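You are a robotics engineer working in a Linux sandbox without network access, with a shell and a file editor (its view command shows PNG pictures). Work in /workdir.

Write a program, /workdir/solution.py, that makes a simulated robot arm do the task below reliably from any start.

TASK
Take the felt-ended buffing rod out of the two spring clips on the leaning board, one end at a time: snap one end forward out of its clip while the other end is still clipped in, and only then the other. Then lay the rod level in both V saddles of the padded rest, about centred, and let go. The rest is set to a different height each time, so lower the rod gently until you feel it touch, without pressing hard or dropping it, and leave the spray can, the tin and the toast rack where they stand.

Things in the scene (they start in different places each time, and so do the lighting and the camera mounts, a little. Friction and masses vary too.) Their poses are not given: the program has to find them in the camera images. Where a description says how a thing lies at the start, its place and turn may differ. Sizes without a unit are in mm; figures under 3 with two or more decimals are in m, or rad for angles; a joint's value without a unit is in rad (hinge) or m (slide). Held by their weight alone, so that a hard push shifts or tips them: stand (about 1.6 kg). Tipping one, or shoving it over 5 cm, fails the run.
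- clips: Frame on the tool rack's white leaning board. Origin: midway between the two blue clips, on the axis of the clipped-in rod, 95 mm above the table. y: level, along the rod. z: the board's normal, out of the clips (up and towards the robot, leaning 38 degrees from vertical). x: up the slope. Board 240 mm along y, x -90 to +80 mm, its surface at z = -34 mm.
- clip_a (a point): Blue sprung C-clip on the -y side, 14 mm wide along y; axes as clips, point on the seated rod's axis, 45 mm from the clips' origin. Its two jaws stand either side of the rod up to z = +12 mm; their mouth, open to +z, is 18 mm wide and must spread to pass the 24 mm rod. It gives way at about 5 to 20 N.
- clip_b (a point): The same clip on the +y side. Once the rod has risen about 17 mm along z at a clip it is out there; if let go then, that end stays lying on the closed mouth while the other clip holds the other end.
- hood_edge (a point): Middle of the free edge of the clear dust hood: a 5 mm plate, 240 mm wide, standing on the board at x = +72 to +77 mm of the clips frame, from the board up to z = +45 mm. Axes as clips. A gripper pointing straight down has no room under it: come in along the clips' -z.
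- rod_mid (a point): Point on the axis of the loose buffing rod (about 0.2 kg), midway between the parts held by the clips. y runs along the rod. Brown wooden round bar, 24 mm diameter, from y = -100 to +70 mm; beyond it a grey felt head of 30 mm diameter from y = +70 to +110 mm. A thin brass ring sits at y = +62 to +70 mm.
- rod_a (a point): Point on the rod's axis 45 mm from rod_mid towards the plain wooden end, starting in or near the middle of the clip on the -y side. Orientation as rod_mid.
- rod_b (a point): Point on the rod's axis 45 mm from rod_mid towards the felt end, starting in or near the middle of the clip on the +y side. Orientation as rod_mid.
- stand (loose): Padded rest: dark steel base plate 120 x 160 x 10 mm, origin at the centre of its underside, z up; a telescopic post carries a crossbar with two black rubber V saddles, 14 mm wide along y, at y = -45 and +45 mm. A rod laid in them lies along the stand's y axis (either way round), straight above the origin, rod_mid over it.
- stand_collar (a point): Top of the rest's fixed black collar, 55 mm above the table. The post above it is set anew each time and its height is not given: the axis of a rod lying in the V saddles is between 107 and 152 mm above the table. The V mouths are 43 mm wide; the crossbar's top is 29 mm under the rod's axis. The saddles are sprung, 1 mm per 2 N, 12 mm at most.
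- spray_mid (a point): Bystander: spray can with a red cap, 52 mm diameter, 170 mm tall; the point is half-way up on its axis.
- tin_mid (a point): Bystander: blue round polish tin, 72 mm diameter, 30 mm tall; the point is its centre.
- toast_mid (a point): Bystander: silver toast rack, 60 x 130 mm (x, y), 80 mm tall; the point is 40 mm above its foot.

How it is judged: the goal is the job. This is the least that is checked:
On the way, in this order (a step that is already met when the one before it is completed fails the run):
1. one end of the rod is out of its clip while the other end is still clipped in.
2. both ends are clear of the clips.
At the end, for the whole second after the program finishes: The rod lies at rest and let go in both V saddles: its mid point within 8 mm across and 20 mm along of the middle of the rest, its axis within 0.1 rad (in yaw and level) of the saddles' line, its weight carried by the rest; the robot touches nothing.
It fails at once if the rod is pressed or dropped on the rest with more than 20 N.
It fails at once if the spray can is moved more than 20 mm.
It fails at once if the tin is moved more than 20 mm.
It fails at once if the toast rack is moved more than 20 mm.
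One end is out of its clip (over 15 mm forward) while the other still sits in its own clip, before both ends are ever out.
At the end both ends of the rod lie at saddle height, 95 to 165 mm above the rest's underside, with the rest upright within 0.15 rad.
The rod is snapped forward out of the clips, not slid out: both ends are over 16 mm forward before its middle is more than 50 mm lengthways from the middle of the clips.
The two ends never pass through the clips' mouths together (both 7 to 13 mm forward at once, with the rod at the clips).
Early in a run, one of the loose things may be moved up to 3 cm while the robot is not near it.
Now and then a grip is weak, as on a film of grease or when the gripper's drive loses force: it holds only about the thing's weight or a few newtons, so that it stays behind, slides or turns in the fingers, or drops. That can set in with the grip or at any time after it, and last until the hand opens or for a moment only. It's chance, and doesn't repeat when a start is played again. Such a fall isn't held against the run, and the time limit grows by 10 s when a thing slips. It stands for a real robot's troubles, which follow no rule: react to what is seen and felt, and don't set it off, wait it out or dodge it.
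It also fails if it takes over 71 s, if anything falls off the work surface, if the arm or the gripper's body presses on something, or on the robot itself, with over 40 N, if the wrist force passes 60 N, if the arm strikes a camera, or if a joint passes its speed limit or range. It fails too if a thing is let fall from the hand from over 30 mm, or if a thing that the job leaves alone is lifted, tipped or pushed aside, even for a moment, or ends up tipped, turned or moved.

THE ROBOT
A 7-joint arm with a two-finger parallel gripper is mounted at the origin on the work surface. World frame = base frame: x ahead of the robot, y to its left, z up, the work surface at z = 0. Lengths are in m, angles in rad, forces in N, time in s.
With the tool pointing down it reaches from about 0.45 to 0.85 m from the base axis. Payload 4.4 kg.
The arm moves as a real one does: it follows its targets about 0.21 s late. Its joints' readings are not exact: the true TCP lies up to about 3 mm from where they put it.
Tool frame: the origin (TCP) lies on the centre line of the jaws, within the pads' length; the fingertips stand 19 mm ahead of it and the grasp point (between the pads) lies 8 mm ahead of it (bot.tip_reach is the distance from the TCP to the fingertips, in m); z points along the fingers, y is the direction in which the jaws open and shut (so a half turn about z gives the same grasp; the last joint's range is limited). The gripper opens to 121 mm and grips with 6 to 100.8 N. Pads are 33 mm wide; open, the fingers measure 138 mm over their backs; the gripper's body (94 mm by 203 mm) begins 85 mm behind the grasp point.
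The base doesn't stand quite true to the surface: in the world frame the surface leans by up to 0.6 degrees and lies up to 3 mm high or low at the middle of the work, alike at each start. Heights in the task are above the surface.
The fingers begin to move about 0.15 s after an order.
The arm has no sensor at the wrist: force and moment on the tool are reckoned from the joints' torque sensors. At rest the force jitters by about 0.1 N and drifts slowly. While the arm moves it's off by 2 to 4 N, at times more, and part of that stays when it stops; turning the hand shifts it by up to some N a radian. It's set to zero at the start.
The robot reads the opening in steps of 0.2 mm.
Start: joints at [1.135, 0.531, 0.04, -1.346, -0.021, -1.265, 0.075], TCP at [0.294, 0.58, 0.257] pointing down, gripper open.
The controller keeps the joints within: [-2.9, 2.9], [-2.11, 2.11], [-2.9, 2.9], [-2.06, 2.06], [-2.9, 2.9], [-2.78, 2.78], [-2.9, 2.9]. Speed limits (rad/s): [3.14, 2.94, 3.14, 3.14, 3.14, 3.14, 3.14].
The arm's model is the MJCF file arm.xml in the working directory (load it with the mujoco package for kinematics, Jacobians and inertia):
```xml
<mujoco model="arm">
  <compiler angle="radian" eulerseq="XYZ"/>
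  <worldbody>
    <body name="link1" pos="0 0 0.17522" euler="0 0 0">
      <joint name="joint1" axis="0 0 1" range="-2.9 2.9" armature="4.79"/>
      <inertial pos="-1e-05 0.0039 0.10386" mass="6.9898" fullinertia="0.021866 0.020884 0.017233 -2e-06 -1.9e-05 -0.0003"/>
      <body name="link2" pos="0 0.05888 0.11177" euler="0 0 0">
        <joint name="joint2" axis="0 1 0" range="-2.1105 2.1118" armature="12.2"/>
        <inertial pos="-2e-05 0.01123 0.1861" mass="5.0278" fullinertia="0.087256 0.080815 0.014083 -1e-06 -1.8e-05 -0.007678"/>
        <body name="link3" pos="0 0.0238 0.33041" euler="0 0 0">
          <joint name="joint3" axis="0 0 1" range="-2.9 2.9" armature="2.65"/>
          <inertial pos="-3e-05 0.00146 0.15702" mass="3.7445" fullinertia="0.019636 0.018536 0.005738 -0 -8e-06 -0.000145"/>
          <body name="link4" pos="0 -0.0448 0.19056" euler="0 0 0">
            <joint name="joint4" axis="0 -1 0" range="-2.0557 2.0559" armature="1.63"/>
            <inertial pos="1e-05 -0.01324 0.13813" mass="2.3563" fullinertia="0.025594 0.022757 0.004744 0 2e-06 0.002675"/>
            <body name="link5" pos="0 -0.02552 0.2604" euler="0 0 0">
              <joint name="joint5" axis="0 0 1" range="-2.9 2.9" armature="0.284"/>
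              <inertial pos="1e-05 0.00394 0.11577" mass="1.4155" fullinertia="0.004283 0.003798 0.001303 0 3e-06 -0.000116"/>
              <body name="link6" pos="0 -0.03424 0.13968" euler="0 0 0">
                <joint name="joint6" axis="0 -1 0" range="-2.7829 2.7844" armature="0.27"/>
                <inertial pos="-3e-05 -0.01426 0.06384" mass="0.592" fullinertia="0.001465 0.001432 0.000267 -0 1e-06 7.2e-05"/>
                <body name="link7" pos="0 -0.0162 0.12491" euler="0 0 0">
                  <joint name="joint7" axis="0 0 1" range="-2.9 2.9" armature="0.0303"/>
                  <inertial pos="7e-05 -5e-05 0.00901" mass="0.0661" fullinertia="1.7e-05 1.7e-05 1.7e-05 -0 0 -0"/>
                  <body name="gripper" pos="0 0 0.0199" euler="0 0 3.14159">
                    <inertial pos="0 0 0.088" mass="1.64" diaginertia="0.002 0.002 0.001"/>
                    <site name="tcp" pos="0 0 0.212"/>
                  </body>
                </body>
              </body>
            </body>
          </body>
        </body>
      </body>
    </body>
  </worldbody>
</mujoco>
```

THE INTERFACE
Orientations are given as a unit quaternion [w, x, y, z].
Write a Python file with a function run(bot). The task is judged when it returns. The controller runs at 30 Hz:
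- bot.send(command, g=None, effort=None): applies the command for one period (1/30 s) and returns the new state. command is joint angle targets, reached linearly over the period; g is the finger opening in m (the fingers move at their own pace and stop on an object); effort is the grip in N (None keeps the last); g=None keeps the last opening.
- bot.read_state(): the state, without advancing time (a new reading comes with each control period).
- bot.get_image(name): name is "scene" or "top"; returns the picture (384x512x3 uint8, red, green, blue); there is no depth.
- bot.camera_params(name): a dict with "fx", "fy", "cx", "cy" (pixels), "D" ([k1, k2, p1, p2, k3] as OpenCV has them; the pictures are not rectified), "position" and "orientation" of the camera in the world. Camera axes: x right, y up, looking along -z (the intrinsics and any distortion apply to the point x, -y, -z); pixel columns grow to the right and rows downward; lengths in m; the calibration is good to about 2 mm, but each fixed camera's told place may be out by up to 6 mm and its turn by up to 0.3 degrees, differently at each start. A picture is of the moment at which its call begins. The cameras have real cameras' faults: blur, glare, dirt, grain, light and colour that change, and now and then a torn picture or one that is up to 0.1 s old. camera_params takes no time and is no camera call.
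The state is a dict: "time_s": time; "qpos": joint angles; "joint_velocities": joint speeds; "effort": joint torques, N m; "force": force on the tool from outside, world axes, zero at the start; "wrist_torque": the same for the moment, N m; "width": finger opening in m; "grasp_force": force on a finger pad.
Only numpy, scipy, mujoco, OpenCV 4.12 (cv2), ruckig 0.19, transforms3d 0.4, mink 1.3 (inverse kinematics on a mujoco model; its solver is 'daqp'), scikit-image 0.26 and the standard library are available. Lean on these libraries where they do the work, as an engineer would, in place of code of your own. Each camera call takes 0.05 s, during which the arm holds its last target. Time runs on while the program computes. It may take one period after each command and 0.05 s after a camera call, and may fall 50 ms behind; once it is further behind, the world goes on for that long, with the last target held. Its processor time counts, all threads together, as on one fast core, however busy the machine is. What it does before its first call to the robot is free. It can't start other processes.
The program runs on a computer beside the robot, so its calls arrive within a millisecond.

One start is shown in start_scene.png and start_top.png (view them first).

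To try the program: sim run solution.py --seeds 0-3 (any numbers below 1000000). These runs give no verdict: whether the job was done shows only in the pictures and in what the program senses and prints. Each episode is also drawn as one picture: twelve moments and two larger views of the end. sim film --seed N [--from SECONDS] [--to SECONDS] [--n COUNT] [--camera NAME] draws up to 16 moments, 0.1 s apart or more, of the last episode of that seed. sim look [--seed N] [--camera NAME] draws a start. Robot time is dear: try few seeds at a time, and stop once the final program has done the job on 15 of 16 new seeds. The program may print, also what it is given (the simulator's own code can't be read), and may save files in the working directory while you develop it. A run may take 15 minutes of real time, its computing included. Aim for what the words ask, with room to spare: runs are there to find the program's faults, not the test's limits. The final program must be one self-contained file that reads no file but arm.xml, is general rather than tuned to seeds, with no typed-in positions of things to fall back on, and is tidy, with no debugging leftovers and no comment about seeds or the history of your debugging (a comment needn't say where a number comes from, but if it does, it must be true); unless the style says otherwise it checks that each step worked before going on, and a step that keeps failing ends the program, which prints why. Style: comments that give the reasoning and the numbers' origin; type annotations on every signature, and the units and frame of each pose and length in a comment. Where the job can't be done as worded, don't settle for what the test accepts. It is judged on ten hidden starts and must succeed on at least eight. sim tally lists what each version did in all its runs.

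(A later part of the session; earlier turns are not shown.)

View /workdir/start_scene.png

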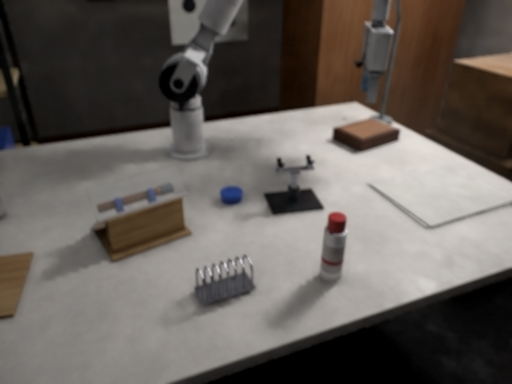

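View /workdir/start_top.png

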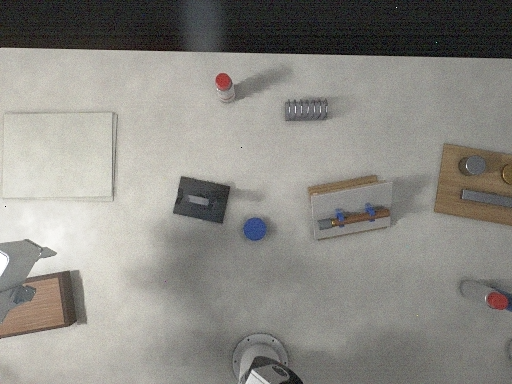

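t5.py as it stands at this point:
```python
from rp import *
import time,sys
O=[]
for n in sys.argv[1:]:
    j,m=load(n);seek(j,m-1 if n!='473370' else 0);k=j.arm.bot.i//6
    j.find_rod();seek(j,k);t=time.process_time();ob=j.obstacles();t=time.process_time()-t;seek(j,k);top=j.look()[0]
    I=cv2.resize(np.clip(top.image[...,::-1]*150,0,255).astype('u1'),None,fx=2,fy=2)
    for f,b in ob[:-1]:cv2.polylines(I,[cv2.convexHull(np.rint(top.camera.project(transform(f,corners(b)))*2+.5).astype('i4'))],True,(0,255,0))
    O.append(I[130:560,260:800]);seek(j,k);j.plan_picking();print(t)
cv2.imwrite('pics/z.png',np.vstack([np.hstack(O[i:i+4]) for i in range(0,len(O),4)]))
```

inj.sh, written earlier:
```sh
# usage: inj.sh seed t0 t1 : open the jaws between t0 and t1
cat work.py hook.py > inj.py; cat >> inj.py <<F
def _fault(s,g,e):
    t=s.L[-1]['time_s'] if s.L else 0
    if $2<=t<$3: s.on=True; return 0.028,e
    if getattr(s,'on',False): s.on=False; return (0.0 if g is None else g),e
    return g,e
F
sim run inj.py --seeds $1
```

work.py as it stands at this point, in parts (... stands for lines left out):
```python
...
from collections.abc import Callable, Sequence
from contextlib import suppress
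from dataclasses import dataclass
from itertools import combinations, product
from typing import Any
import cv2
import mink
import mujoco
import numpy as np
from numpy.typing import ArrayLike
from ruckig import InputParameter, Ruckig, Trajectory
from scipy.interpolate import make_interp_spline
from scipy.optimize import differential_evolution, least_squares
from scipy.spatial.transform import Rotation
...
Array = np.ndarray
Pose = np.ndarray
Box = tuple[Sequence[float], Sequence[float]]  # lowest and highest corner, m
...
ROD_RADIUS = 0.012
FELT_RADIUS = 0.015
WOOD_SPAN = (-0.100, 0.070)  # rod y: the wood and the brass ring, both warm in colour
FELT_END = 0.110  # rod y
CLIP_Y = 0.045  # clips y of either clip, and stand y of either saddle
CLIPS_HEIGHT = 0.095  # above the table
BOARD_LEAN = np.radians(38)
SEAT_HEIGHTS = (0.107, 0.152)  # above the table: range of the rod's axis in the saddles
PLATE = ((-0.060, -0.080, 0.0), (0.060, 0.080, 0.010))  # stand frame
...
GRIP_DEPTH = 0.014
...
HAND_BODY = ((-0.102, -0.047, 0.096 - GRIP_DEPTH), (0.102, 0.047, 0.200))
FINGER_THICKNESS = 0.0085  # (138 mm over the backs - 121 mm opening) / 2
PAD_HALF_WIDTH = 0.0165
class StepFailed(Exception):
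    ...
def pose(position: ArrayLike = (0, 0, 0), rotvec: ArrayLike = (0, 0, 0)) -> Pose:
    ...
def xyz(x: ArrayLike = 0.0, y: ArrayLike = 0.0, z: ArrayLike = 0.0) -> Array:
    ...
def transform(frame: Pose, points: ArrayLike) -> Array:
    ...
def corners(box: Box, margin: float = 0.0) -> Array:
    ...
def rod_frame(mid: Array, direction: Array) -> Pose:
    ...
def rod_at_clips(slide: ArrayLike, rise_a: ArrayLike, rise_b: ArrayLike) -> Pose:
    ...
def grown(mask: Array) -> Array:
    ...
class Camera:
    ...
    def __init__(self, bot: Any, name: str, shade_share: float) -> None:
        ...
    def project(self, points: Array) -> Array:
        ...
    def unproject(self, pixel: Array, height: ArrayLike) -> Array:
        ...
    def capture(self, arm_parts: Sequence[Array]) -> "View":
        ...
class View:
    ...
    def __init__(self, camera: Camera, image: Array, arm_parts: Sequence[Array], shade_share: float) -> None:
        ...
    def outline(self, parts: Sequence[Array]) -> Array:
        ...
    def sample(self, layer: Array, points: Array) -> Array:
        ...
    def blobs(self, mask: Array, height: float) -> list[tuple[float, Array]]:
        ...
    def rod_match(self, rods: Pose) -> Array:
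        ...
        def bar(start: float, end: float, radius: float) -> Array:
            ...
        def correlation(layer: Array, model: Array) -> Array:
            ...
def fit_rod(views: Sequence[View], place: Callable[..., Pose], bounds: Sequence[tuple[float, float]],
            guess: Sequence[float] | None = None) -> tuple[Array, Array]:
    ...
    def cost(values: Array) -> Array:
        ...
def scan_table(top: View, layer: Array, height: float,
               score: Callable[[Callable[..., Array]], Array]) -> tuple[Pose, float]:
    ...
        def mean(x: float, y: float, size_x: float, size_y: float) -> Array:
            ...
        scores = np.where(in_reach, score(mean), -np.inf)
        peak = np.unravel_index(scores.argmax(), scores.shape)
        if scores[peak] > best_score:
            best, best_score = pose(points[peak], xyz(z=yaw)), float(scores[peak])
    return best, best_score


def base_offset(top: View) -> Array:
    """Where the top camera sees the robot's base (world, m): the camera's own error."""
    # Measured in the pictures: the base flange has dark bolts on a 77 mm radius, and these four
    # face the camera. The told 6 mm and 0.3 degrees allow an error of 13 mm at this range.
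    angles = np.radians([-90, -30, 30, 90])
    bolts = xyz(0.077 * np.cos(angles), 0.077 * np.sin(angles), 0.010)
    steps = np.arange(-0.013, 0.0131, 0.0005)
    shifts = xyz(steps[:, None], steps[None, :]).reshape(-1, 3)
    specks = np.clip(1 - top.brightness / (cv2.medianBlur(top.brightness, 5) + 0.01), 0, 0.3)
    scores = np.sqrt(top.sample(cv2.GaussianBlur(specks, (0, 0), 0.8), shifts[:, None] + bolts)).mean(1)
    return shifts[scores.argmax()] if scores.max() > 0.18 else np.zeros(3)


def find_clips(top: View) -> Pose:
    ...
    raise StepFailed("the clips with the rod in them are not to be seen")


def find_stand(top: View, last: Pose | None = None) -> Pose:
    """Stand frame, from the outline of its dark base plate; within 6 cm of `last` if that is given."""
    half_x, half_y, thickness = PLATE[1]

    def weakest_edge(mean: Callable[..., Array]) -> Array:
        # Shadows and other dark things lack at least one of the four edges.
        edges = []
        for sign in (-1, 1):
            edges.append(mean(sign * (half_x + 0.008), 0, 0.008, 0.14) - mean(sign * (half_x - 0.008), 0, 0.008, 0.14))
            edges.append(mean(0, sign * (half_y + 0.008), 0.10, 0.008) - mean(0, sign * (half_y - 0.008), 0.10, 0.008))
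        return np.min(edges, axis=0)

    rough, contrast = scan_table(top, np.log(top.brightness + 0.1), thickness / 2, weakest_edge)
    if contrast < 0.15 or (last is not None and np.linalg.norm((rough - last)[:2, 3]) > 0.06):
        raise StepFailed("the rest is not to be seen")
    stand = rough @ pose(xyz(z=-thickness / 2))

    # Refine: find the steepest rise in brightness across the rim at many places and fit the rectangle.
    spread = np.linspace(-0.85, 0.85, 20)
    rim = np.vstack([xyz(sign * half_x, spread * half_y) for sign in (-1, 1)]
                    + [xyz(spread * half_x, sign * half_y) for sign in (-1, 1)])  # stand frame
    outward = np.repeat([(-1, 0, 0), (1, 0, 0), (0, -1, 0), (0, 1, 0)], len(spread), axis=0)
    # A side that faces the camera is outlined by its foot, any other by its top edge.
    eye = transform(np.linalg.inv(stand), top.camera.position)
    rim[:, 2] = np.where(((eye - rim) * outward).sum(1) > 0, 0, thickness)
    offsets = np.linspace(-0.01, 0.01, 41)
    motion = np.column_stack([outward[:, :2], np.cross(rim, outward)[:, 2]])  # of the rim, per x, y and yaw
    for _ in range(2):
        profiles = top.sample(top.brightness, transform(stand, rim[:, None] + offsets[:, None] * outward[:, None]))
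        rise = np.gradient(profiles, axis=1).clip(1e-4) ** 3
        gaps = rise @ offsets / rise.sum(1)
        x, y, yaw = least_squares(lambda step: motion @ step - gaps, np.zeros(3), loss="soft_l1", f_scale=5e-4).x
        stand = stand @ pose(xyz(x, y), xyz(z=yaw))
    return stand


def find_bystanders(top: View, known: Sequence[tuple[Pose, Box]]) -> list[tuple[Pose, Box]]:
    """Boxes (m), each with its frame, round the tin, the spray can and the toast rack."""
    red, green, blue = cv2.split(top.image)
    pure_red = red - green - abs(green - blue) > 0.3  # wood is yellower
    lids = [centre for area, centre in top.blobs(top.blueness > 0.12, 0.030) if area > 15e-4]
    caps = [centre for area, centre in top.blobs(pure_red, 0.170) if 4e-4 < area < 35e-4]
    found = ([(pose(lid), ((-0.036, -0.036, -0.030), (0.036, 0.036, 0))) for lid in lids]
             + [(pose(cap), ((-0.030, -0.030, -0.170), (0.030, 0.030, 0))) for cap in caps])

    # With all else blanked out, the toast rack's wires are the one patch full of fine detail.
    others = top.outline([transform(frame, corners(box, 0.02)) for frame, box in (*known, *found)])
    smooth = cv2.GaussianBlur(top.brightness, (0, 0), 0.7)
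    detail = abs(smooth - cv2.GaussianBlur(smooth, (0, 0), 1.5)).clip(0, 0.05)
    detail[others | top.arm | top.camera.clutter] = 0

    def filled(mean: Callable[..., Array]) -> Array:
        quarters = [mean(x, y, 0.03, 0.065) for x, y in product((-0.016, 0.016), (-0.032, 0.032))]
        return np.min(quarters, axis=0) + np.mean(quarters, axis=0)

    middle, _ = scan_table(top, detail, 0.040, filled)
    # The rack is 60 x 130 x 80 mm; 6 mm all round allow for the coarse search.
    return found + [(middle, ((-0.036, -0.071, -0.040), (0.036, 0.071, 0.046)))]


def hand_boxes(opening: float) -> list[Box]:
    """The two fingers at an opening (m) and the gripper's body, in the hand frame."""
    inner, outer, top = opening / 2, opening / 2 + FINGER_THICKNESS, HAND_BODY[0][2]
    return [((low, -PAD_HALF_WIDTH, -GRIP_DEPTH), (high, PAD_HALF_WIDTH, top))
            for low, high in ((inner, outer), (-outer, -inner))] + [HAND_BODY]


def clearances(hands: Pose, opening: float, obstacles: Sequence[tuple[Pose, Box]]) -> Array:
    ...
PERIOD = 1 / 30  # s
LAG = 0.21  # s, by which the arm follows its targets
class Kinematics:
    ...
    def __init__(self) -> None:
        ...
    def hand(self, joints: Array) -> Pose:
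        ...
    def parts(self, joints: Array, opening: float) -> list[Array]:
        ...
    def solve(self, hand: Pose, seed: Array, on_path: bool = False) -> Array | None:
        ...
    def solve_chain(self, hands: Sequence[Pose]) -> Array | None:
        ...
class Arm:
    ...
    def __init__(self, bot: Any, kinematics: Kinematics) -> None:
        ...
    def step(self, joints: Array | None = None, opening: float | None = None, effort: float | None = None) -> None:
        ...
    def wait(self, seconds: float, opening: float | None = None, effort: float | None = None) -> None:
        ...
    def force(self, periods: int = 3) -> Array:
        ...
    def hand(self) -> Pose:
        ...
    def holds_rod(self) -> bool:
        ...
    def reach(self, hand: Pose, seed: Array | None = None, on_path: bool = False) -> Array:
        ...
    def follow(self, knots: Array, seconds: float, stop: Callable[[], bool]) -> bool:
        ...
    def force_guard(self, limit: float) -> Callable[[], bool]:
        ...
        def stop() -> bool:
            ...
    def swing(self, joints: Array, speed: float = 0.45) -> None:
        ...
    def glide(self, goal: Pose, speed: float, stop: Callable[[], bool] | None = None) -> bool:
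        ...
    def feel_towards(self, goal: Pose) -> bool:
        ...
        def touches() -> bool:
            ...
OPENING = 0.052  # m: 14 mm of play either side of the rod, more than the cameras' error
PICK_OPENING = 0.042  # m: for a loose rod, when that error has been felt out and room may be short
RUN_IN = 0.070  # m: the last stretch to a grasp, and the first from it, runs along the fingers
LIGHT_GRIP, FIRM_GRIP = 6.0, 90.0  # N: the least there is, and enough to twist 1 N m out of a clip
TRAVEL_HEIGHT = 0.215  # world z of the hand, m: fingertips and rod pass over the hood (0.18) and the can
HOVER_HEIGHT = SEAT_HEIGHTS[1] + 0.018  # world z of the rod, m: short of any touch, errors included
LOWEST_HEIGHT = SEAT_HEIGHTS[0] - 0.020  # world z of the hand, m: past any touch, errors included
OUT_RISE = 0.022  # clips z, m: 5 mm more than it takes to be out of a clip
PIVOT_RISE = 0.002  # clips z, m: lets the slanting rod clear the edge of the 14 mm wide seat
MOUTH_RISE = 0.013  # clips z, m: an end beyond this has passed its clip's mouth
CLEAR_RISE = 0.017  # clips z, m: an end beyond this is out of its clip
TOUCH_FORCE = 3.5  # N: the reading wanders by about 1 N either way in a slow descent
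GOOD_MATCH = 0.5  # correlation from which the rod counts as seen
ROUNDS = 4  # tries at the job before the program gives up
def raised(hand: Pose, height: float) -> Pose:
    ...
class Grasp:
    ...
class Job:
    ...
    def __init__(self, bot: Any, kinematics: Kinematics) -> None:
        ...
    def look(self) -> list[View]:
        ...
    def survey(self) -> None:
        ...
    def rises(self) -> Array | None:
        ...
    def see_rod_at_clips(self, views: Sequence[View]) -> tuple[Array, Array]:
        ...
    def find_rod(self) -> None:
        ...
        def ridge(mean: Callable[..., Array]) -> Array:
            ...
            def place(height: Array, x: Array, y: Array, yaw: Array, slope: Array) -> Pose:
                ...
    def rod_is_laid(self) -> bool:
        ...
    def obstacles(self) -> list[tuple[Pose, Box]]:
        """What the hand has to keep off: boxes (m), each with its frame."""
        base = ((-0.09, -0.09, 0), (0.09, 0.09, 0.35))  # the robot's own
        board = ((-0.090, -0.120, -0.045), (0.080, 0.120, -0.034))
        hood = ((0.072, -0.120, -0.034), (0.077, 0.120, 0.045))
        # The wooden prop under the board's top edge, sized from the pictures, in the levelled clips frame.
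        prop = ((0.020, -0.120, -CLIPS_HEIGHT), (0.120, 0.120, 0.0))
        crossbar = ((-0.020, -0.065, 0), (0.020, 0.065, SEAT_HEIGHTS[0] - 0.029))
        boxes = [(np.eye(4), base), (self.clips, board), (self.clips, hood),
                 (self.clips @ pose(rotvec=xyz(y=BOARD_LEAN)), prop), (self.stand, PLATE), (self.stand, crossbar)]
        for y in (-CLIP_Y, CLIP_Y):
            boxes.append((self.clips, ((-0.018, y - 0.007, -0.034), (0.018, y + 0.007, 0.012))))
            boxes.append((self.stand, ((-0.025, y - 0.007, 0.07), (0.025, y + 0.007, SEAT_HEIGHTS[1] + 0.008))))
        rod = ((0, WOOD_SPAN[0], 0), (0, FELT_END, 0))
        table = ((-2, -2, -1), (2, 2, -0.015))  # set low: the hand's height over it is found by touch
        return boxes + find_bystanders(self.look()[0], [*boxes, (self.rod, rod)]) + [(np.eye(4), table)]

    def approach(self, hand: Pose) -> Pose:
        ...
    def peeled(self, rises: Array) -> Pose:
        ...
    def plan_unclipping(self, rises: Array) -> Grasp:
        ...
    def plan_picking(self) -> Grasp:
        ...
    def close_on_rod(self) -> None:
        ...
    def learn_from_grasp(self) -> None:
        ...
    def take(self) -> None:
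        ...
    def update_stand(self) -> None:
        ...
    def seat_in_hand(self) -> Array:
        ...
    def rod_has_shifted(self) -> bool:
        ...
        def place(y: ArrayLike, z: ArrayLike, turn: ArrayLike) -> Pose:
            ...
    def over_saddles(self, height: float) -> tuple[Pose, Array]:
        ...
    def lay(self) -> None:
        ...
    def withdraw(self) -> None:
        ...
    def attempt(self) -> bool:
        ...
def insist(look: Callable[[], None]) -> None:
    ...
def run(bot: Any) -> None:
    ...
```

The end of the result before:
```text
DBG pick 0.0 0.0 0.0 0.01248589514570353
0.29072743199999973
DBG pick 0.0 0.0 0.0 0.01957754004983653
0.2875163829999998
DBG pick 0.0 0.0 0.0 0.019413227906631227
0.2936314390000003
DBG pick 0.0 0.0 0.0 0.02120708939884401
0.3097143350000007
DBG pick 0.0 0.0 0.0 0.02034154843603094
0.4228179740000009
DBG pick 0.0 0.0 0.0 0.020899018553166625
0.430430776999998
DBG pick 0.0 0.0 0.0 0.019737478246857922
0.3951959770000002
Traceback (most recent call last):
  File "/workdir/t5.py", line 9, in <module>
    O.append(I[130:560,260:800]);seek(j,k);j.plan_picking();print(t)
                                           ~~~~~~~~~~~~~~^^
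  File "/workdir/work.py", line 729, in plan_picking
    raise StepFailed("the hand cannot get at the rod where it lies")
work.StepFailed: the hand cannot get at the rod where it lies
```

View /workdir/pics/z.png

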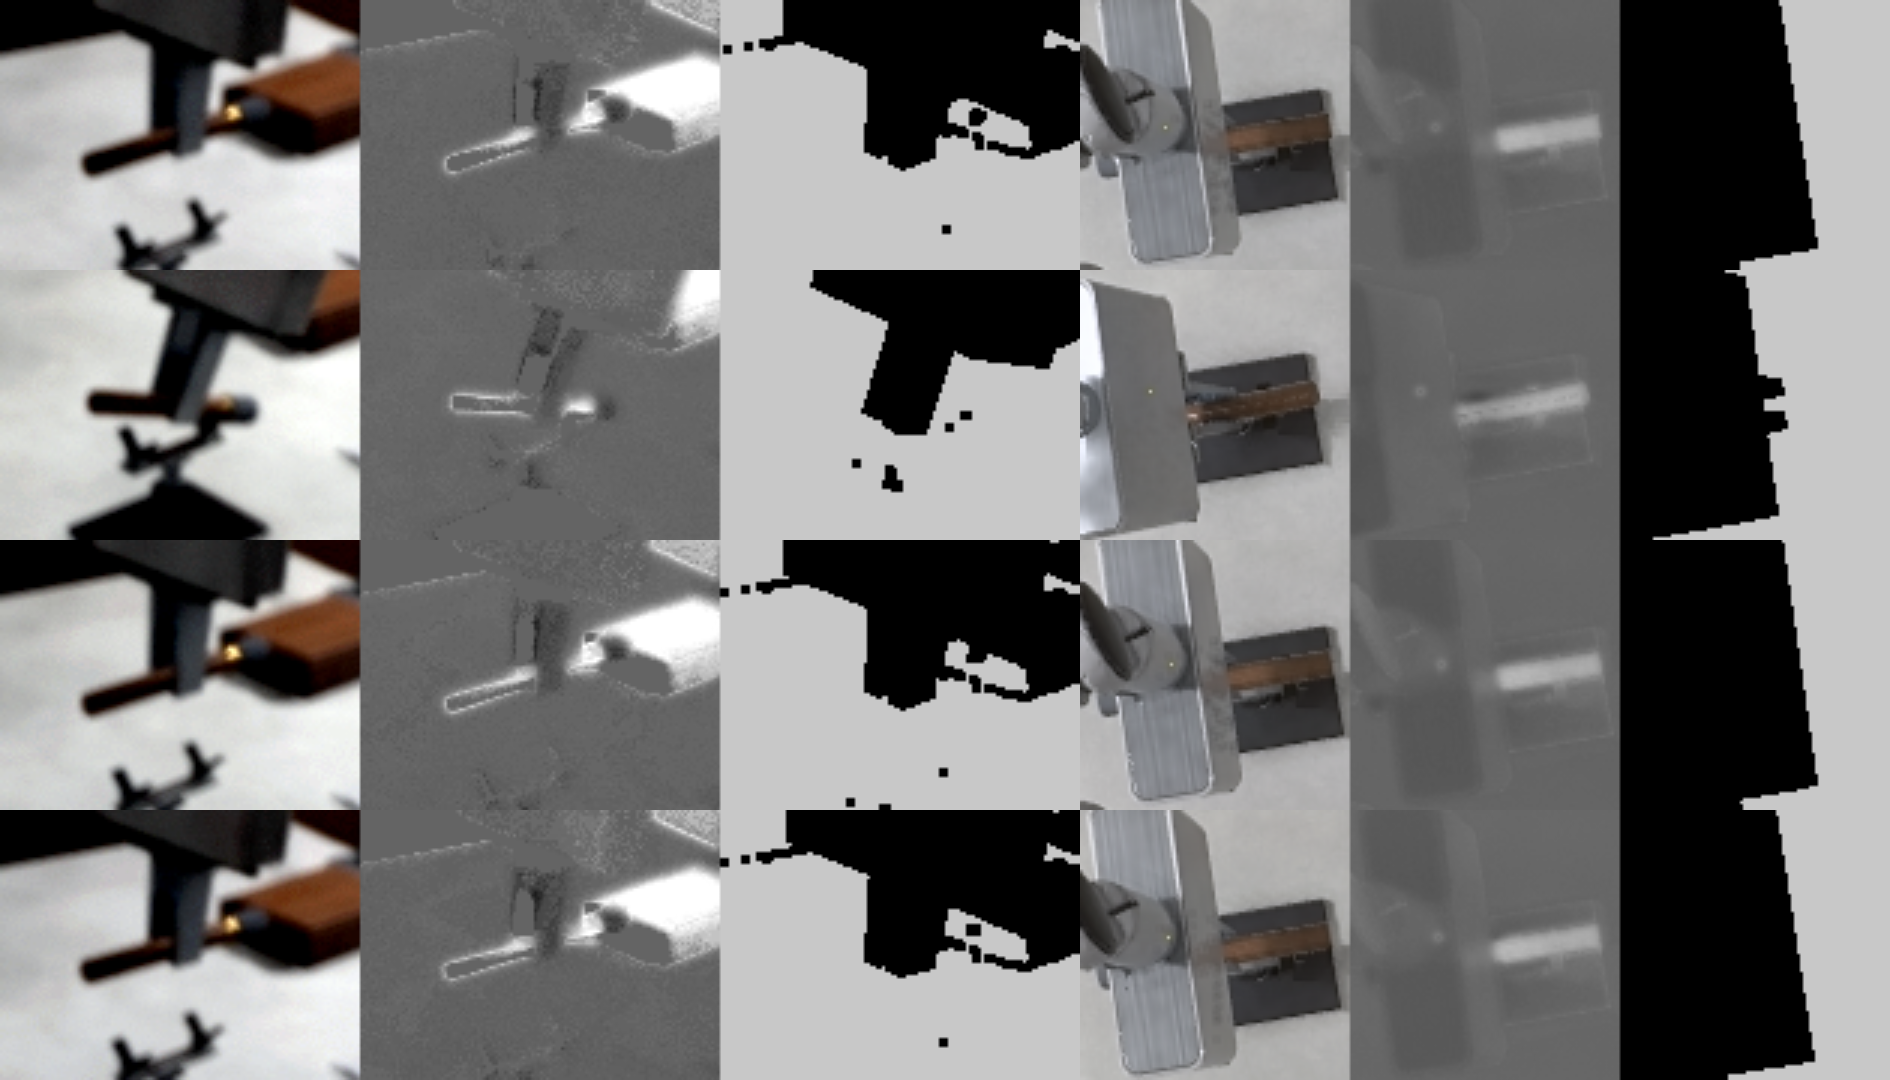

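```bash
cd /workdir; sed -i 's/prop = ((0.020,/prop = ((0.055,/' work.py; python t5.py 494086 476554 487977 501005 477606 486518 513682 473370 | grep -v -e survey -e find | tail -2
```

View /workdir/pics/z.png

```text
DBG pick 0.0 -0.3490658503988659 0.0 0.011389671845078473
0.26972517299999765
```

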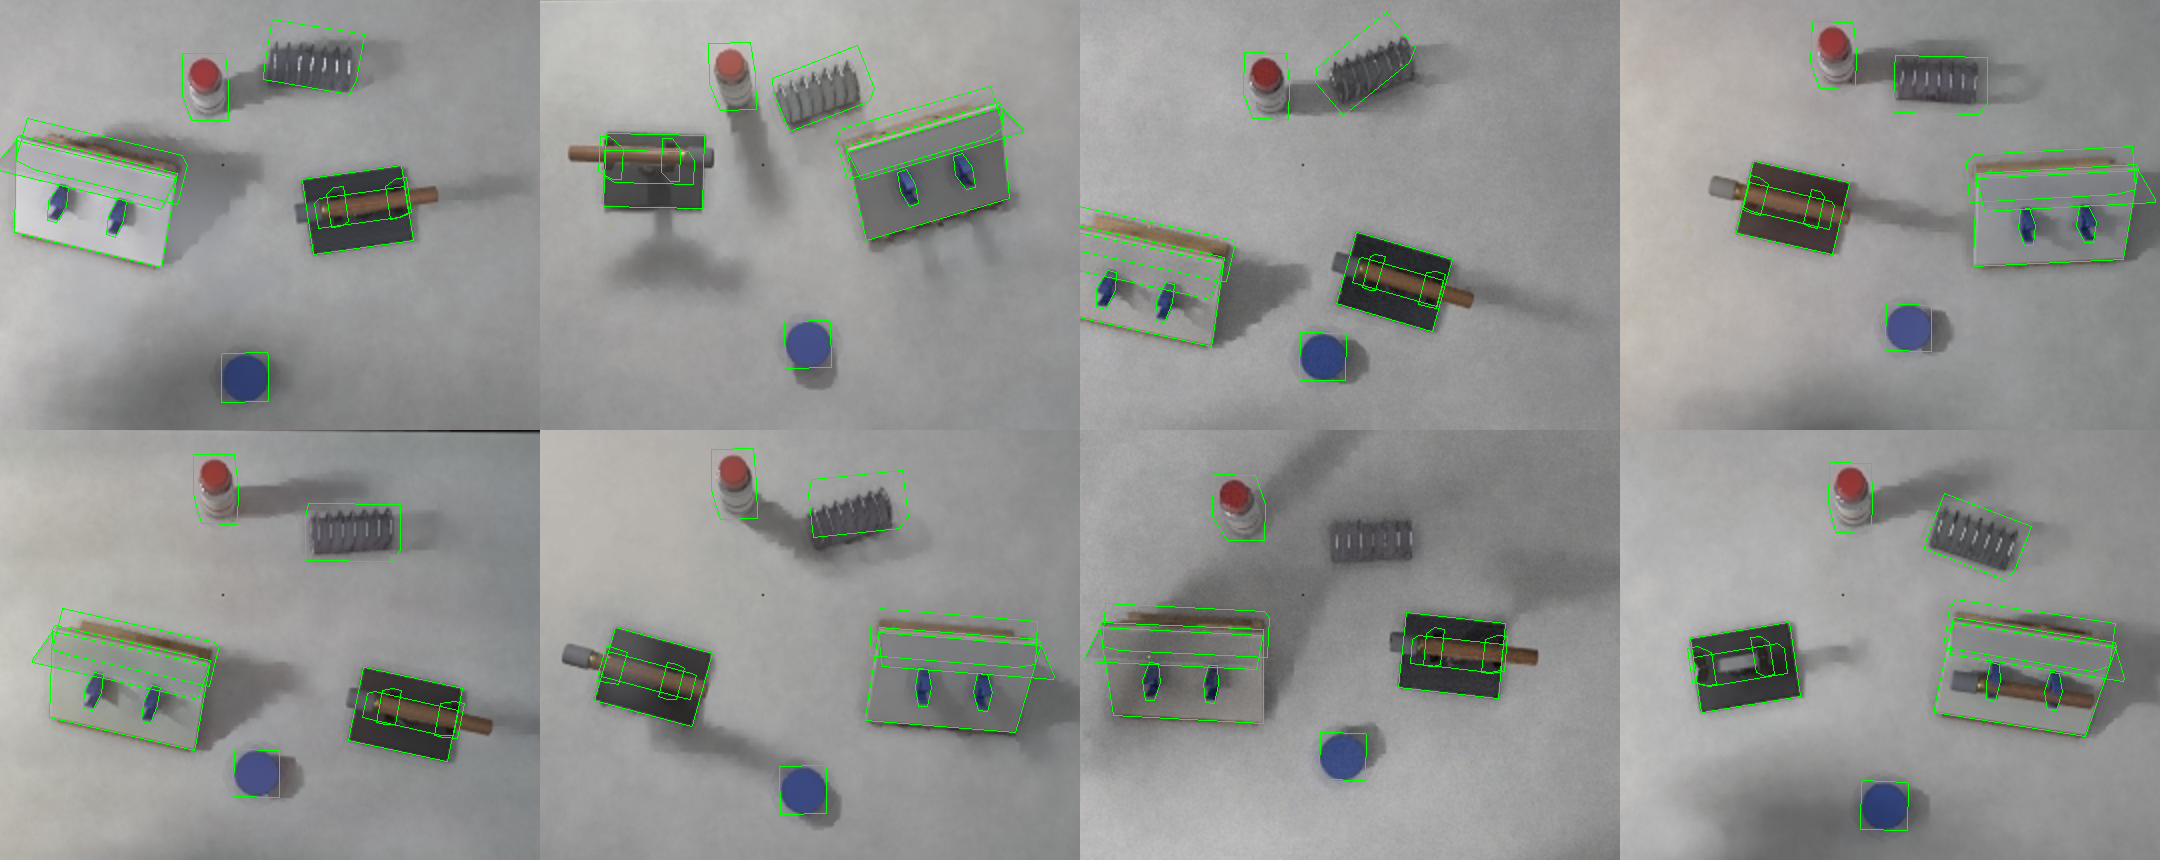

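```bash
cd /workdir; python - <<'E'
s=open('work.py').read()
def rep(a,b):
    global s
    assert s.count(a)==1,(s.count(a),a)
    s=s.replace(a,b)
def between(a,b,c):
    global s
    i=s.index(a);j=s.index(b,i);s=s[:i]+c+s[j:]
between("\n    def weakest_edge","    if contrast < 0.15",'''    rough, contrast = find_dark_rectangle(top, np.log(top.brightness + 0.1), half_x, half_y, thickness / 2)
''')
rep("def base_offset(",'''def find_dark_rectangle(top: View, layer: Array, half_x: float, half_y: float, height: float) -> tuple[Pose, float]:
    """Pose at world z `height` of a rectangle (half sizes, m) where `layer` is low, and its contrast."""
    band = 0.008  # m: the strips that are compared lie this far inside and outside each edge

    def weakest_edge(mean: Callable[..., Array]) -> Array:
        # Shadows and other dark things lack at least one of the four edges.
        edges = []
        for sign in (-1, 1):
            outside, inside = (mean(sign * (half_x + off), 0, band, 2 * half_y - 0.02) for off in (band, -band))
            edges.append(outside - inside)
            outside, inside = (mean(0, sign * (half_y + off), 2 * half_x - 0.02, band) for off in (band, -band))
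            edges.append(outside - inside)
        return np.min(edges, axis=0)

    return scan_table(top, layer, height, weakest_edge)


def base_offset(''')
between("    # With all else blanked out","def hand_boxes",'''    # With all else blanked out, the toast rack is the one patch that is dark and full of fine detail.
    others = top.outline([transform(frame, corners(box, FELT_RADIUS)) for frame, box in (*known, *found)])
    detail = abs(top.brightness - cv2.medianBlur(top.brightness, 5))
    layer = np.log((top.brightness - 2 * detail).clip(0.4))
    layer[others | top.arm | top.camera.clutter] = 0
    foot, _ = find_dark_rectangle(top, layer, 0.030, 0.065, 0.005)
    # The rack is 60 x 130 x 80 mm; 5 mm all round allow for the coarse search.
    return found + [(foot, ((-0.035, -0.070, -0.005), (0.035, 0.070, 0.080)))]


''')
open('work.py','w').write(s)
E
python t5.py 494086 476554 487977 501005 477606 486518 513682 473370 | grep survey
```

View /workdir/pics/z.png

```text
DBG survey [0.5921 0.2476 0.095 ] [ 0.6012 -0.1522  0.    ] 0.00675803541557145 [-0.002  -0.0102] 0.8830542436280007
DBG survey [ 0.6356 -0.2144  0.095 ] [ 0.6552  0.2418 -0.    ] 0.0014586240375423064 [0.0019 0.0052] 0.7817303576235941
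DBG survey [0.4573 0.2979 0.095 ] [ 0.4768 -0.1125  0.    ] 0.0016057422074656235 [ 0.0023 -0.002 ] 0.8683131147554759
DBG survey [ 0.5578 -0.2491  0.095 ] [0.5667 0.17   0.    ] -0.004082773561147941 [0.0043 0.0018] 0.8693206897837222
DBG survey [0.5092 0.2181 0.095 ] [ 0.4794 -0.2181  0.    ] 0.005186331149384884 [-0.0011 -0.0073] 0.8826192146973908
DBG survey [ 0.5025 -0.2375  0.095 ] [0.5659 0.2121 0.    ] -0.0008659541739878729 [-0.0001  0.0011] 0.8983833657922033
DBG survey [0.5313 0.2311 0.095 ] [ 0.5655 -0.1865 -0.    ] -0.003866899803453414 [-0.0035  0.0023] 0.8116149116467877
DBG survey [ 0.5251 -0.1962  0.095 ] [0.5544 0.2331 0.    ] -0.0032611418077287202 [ 0.0035 -0.0019] 0.9123834179817667
```

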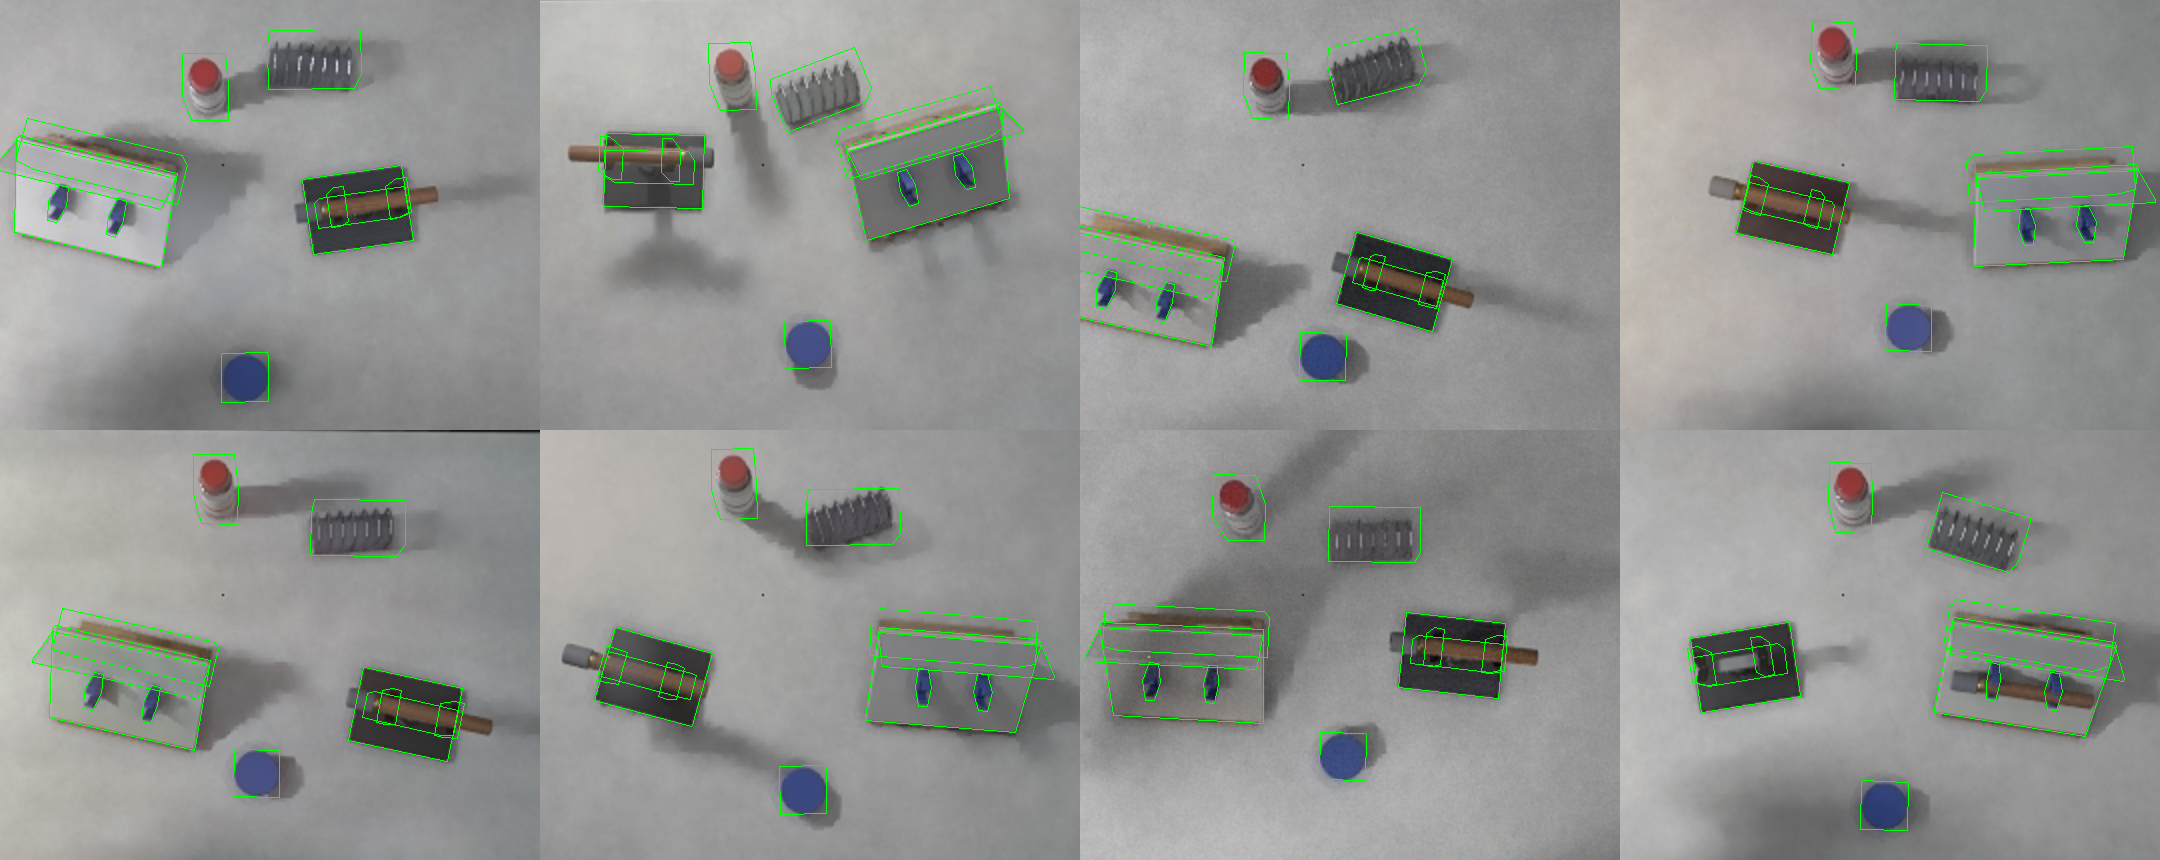

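```bash
cd /workdir; python - <<'E'
s=open('work.py').read()
s=s.replace("foot, _ = find_dark_rectangle(top, layer, 0.030, 0.065, 0.005)","patch, _ = find_dark_rectangle(top, layer, 0.030, 0.065, 0.020)  # its foot, and part of the wires above")
s=s.replace("(foot, ((-0.035, -0.070, -0.005), (0.035, 0.070, 0.080)))","(patch, ((-0.035, -0.070, -0.020), (0.035, 0.070, 0.065)))")
open('work.py','w').write(s)
E
grep -n "patch, " work.py; (bash inj.sh 3 16.0 16.5; bash inj.sh 2 14.7 15.2; bash inj.sh 7 20.5 21.0) | grep -v -e survey -e felt -e hidden
```

```text
333:    patch, _ = find_dark_rectangle(top, layer, 0.030, 0.065, 0.020)  # its foot, and part of the wires above
335:    return found + [(patch, ((-0.035, -0.070, -0.020), (0.035, 0.070, 0.065)))]
seed 3: stopped at 20.28 s: the force at the wrist passed 60 N (20.28 s, 0.65 s of it while the program computed)
  peaks (forces smoothed over 0.04 s; joint_speed as a share of its limit): {'wrist_N': 65.02, 'joint_speed': 0.32}
  printed:
    DBG grasp 0.0 [0. 0.] 25.999999999999996 [-0.6209  0.2527  0.0936 -1.9386  0.408  -0.6113  0.6669] [array([0.002, 0.022]), array([0.022, 0.022])]
    DBG close -5.718303332033434e-05 35 0.0238 11.68211504817009 [-0.7396 -0.8833  0.7689]
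    DBG peel 9.9583 [0.002 0.022] [-0.0027  0.0001  0.0003] [0.8263 0.7765] 0.0238 11.681798090867233
    At 10.0 s: the rod slipped in the fingers and stayed at its clip.
    DBG laid [ 0.0547 -0.4122  0.0948] [-0.2697  0.9629 -0.0039]
    DBG grasp 15.3583 [-0.     -0.0004] 26.00122180422629 [-0.6136  0.2523  0.0912 -1.9401  0.402  -0.6049  0.6774] [array([0.002, 0.022]), array([0.022, 0.022])]
seed 3 drawn, picture: /workdir/pics/film_21_3.png
1 run
seed 2: ran (52.11 s, 3.54 s of it while the program computed)
  peaks (forces smoothed over 0.04 s; joint_speed as a share of its limit): {'wrist_N': 15.23, 'joint_speed': 0.31}
  printed:
    DBG grasp 0.0 [ 0. -0.] 19.999999999999975 [ 1.0731  0.2969 -0.2322 -1.9631 -0.3506 -0.7442 -0.2735] [array([0.022, 0.002]), array([0.022, 0.022])]
    DBG close 1.1248944757487233e-05 35 0.023 89.99354403465986 [ 0.6881 -1.0064 -0.1025]
    DBG peel 8.5667 [0.022 0.002] [0.0004 0.021  0.0006] [0.8826 0.8204] 0.023 89.99623518437147
    DBG peel 11.1417 [0.022 0.022] [-0.0005  0.022   0.022 ] [0.8881 0.8292] 0.023 89.99421257525682
    DBG stand 13.0417 [0.0149 0.0103 0.    ] [ 0.0029 -0.0008  0.    ]
    At 16.2 s: the rod slipped out of the hand.
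    DBG find [(1.72, 0.9), (1.4, 0.9), (1.57, 0.88), (1.38, 0.88)] [ 0.6908 -0.1065  0.0095] [0.7805 0.6251 0.0102]
    DBG laid [0.1928 0.0488 0.0095] [0.5862 0.8101 0.0102]
    DBG pick 0.0 0.0 0.0 0.018831700712390202
    DBG grasp 20.9167 None 0.5869758485120847 [-0.1339  0.639   0.0562 -1.2523 -0.0279 -1.2438 -0.7553] []
    DBG close 0.0 27 0.023 89.99681174755096 [-0.4193 -0.1511  0.4097]
    DBG stand 35.5917 [0. 0. 0.] [0. 0. 0.]
    DBG inhand 37.625 [-0.0001 -0.0085 -0.    ] [0.0021 0.0025 0.0029] [0.0848 0.8527] [0.0022 0.0023 0.0053] [0.0847 0.8527]
    DBG lift 4.844478857778716
    DBG touch 44.1167 [ 0.4925 -0.1026  0.1403]
    DBG inhand 44.1167 [-0.0001 -0.0085 -0.    ] [0.0029 0.0012 0.0018] [0.0881 0.8736] [0.0028 0.0012 0.0041] [0.0881 0.8737]
    DBG find [(1.71, 0.83), (1.25, 0.75), (1.52, 0.79), (1.24, 0.74)] [ 0.4915 -0.1031  0.1333] [0.2639 0.9645 0.0102]
    DBG laid [-0.0003 -0.0009  0.1333] [0.0003 0.9999 0.0102]
    Done: the rod lies in the saddles.
    data/run_487977.pkl
seed 2 drawn, picture: /workdir/pics/film_22_2.png
1 run
seed 7: ran (28.0 s, 1.7 s of it while the program computed)
  peaks (forces smoothed over 0.04 s; joint_speed as a share of its limit): {'wrist_N': 15.6, 'joint_speed': 0.38}
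  printed:
    DBG grasp 0.0 [0. 0.] 19.999999999999975 [-0.2202  0.22   -0.1517 -1.9856  0.1986 -0.6069  1.1913] [array([0.002, 0.022]), array([0.022, 0.022])]
    DBG close -0.005900568274816816 71 0.023 89.99699369072914 [-1.537   0.0486  7.9346]
    DBG peel 11.0 [0.002 0.022] [-0.0034  0.0013  0.0216] [0.8882 0.9045] 0.023 90.00312153249979
    DBG peel 13.5667 [0.022 0.022] [-0.0017  0.0214  0.0217] [0.8619 0.9264] 0.023 89.99445453286171
    DBG stand 15.4667 [-0.014  -0.0072  0.    ] [0.0012 0.0002 0.    ]
    DBG inhand 18.775 [ 0.0033 -0.0015  3.1416] [ 0.0063 -0.0004 -0.0007] [0.7429 0.8864] [ 0.0064 -0.0002 -0.0046] [0.7423 0.8866]
    At 21.3 s: the rod slipped out of the hand as it was lowered.
    DBG find [(1.46, 0.82), (1.24, 0.74), (1.37, 0.79), (1.24, 0.74)] [0.5441 0.224  0.1274] [-0.1742  0.9845  0.0195]
    DBG laid [-0.0009 -0.0012  0.1274] [0.0153 0.9997 0.0195]
    Done: the rod lies in the saddles.
    data/run_473370.pkl
seed 7 drawn, picture: /workdir/pics/film_23_7.png
1 run
```

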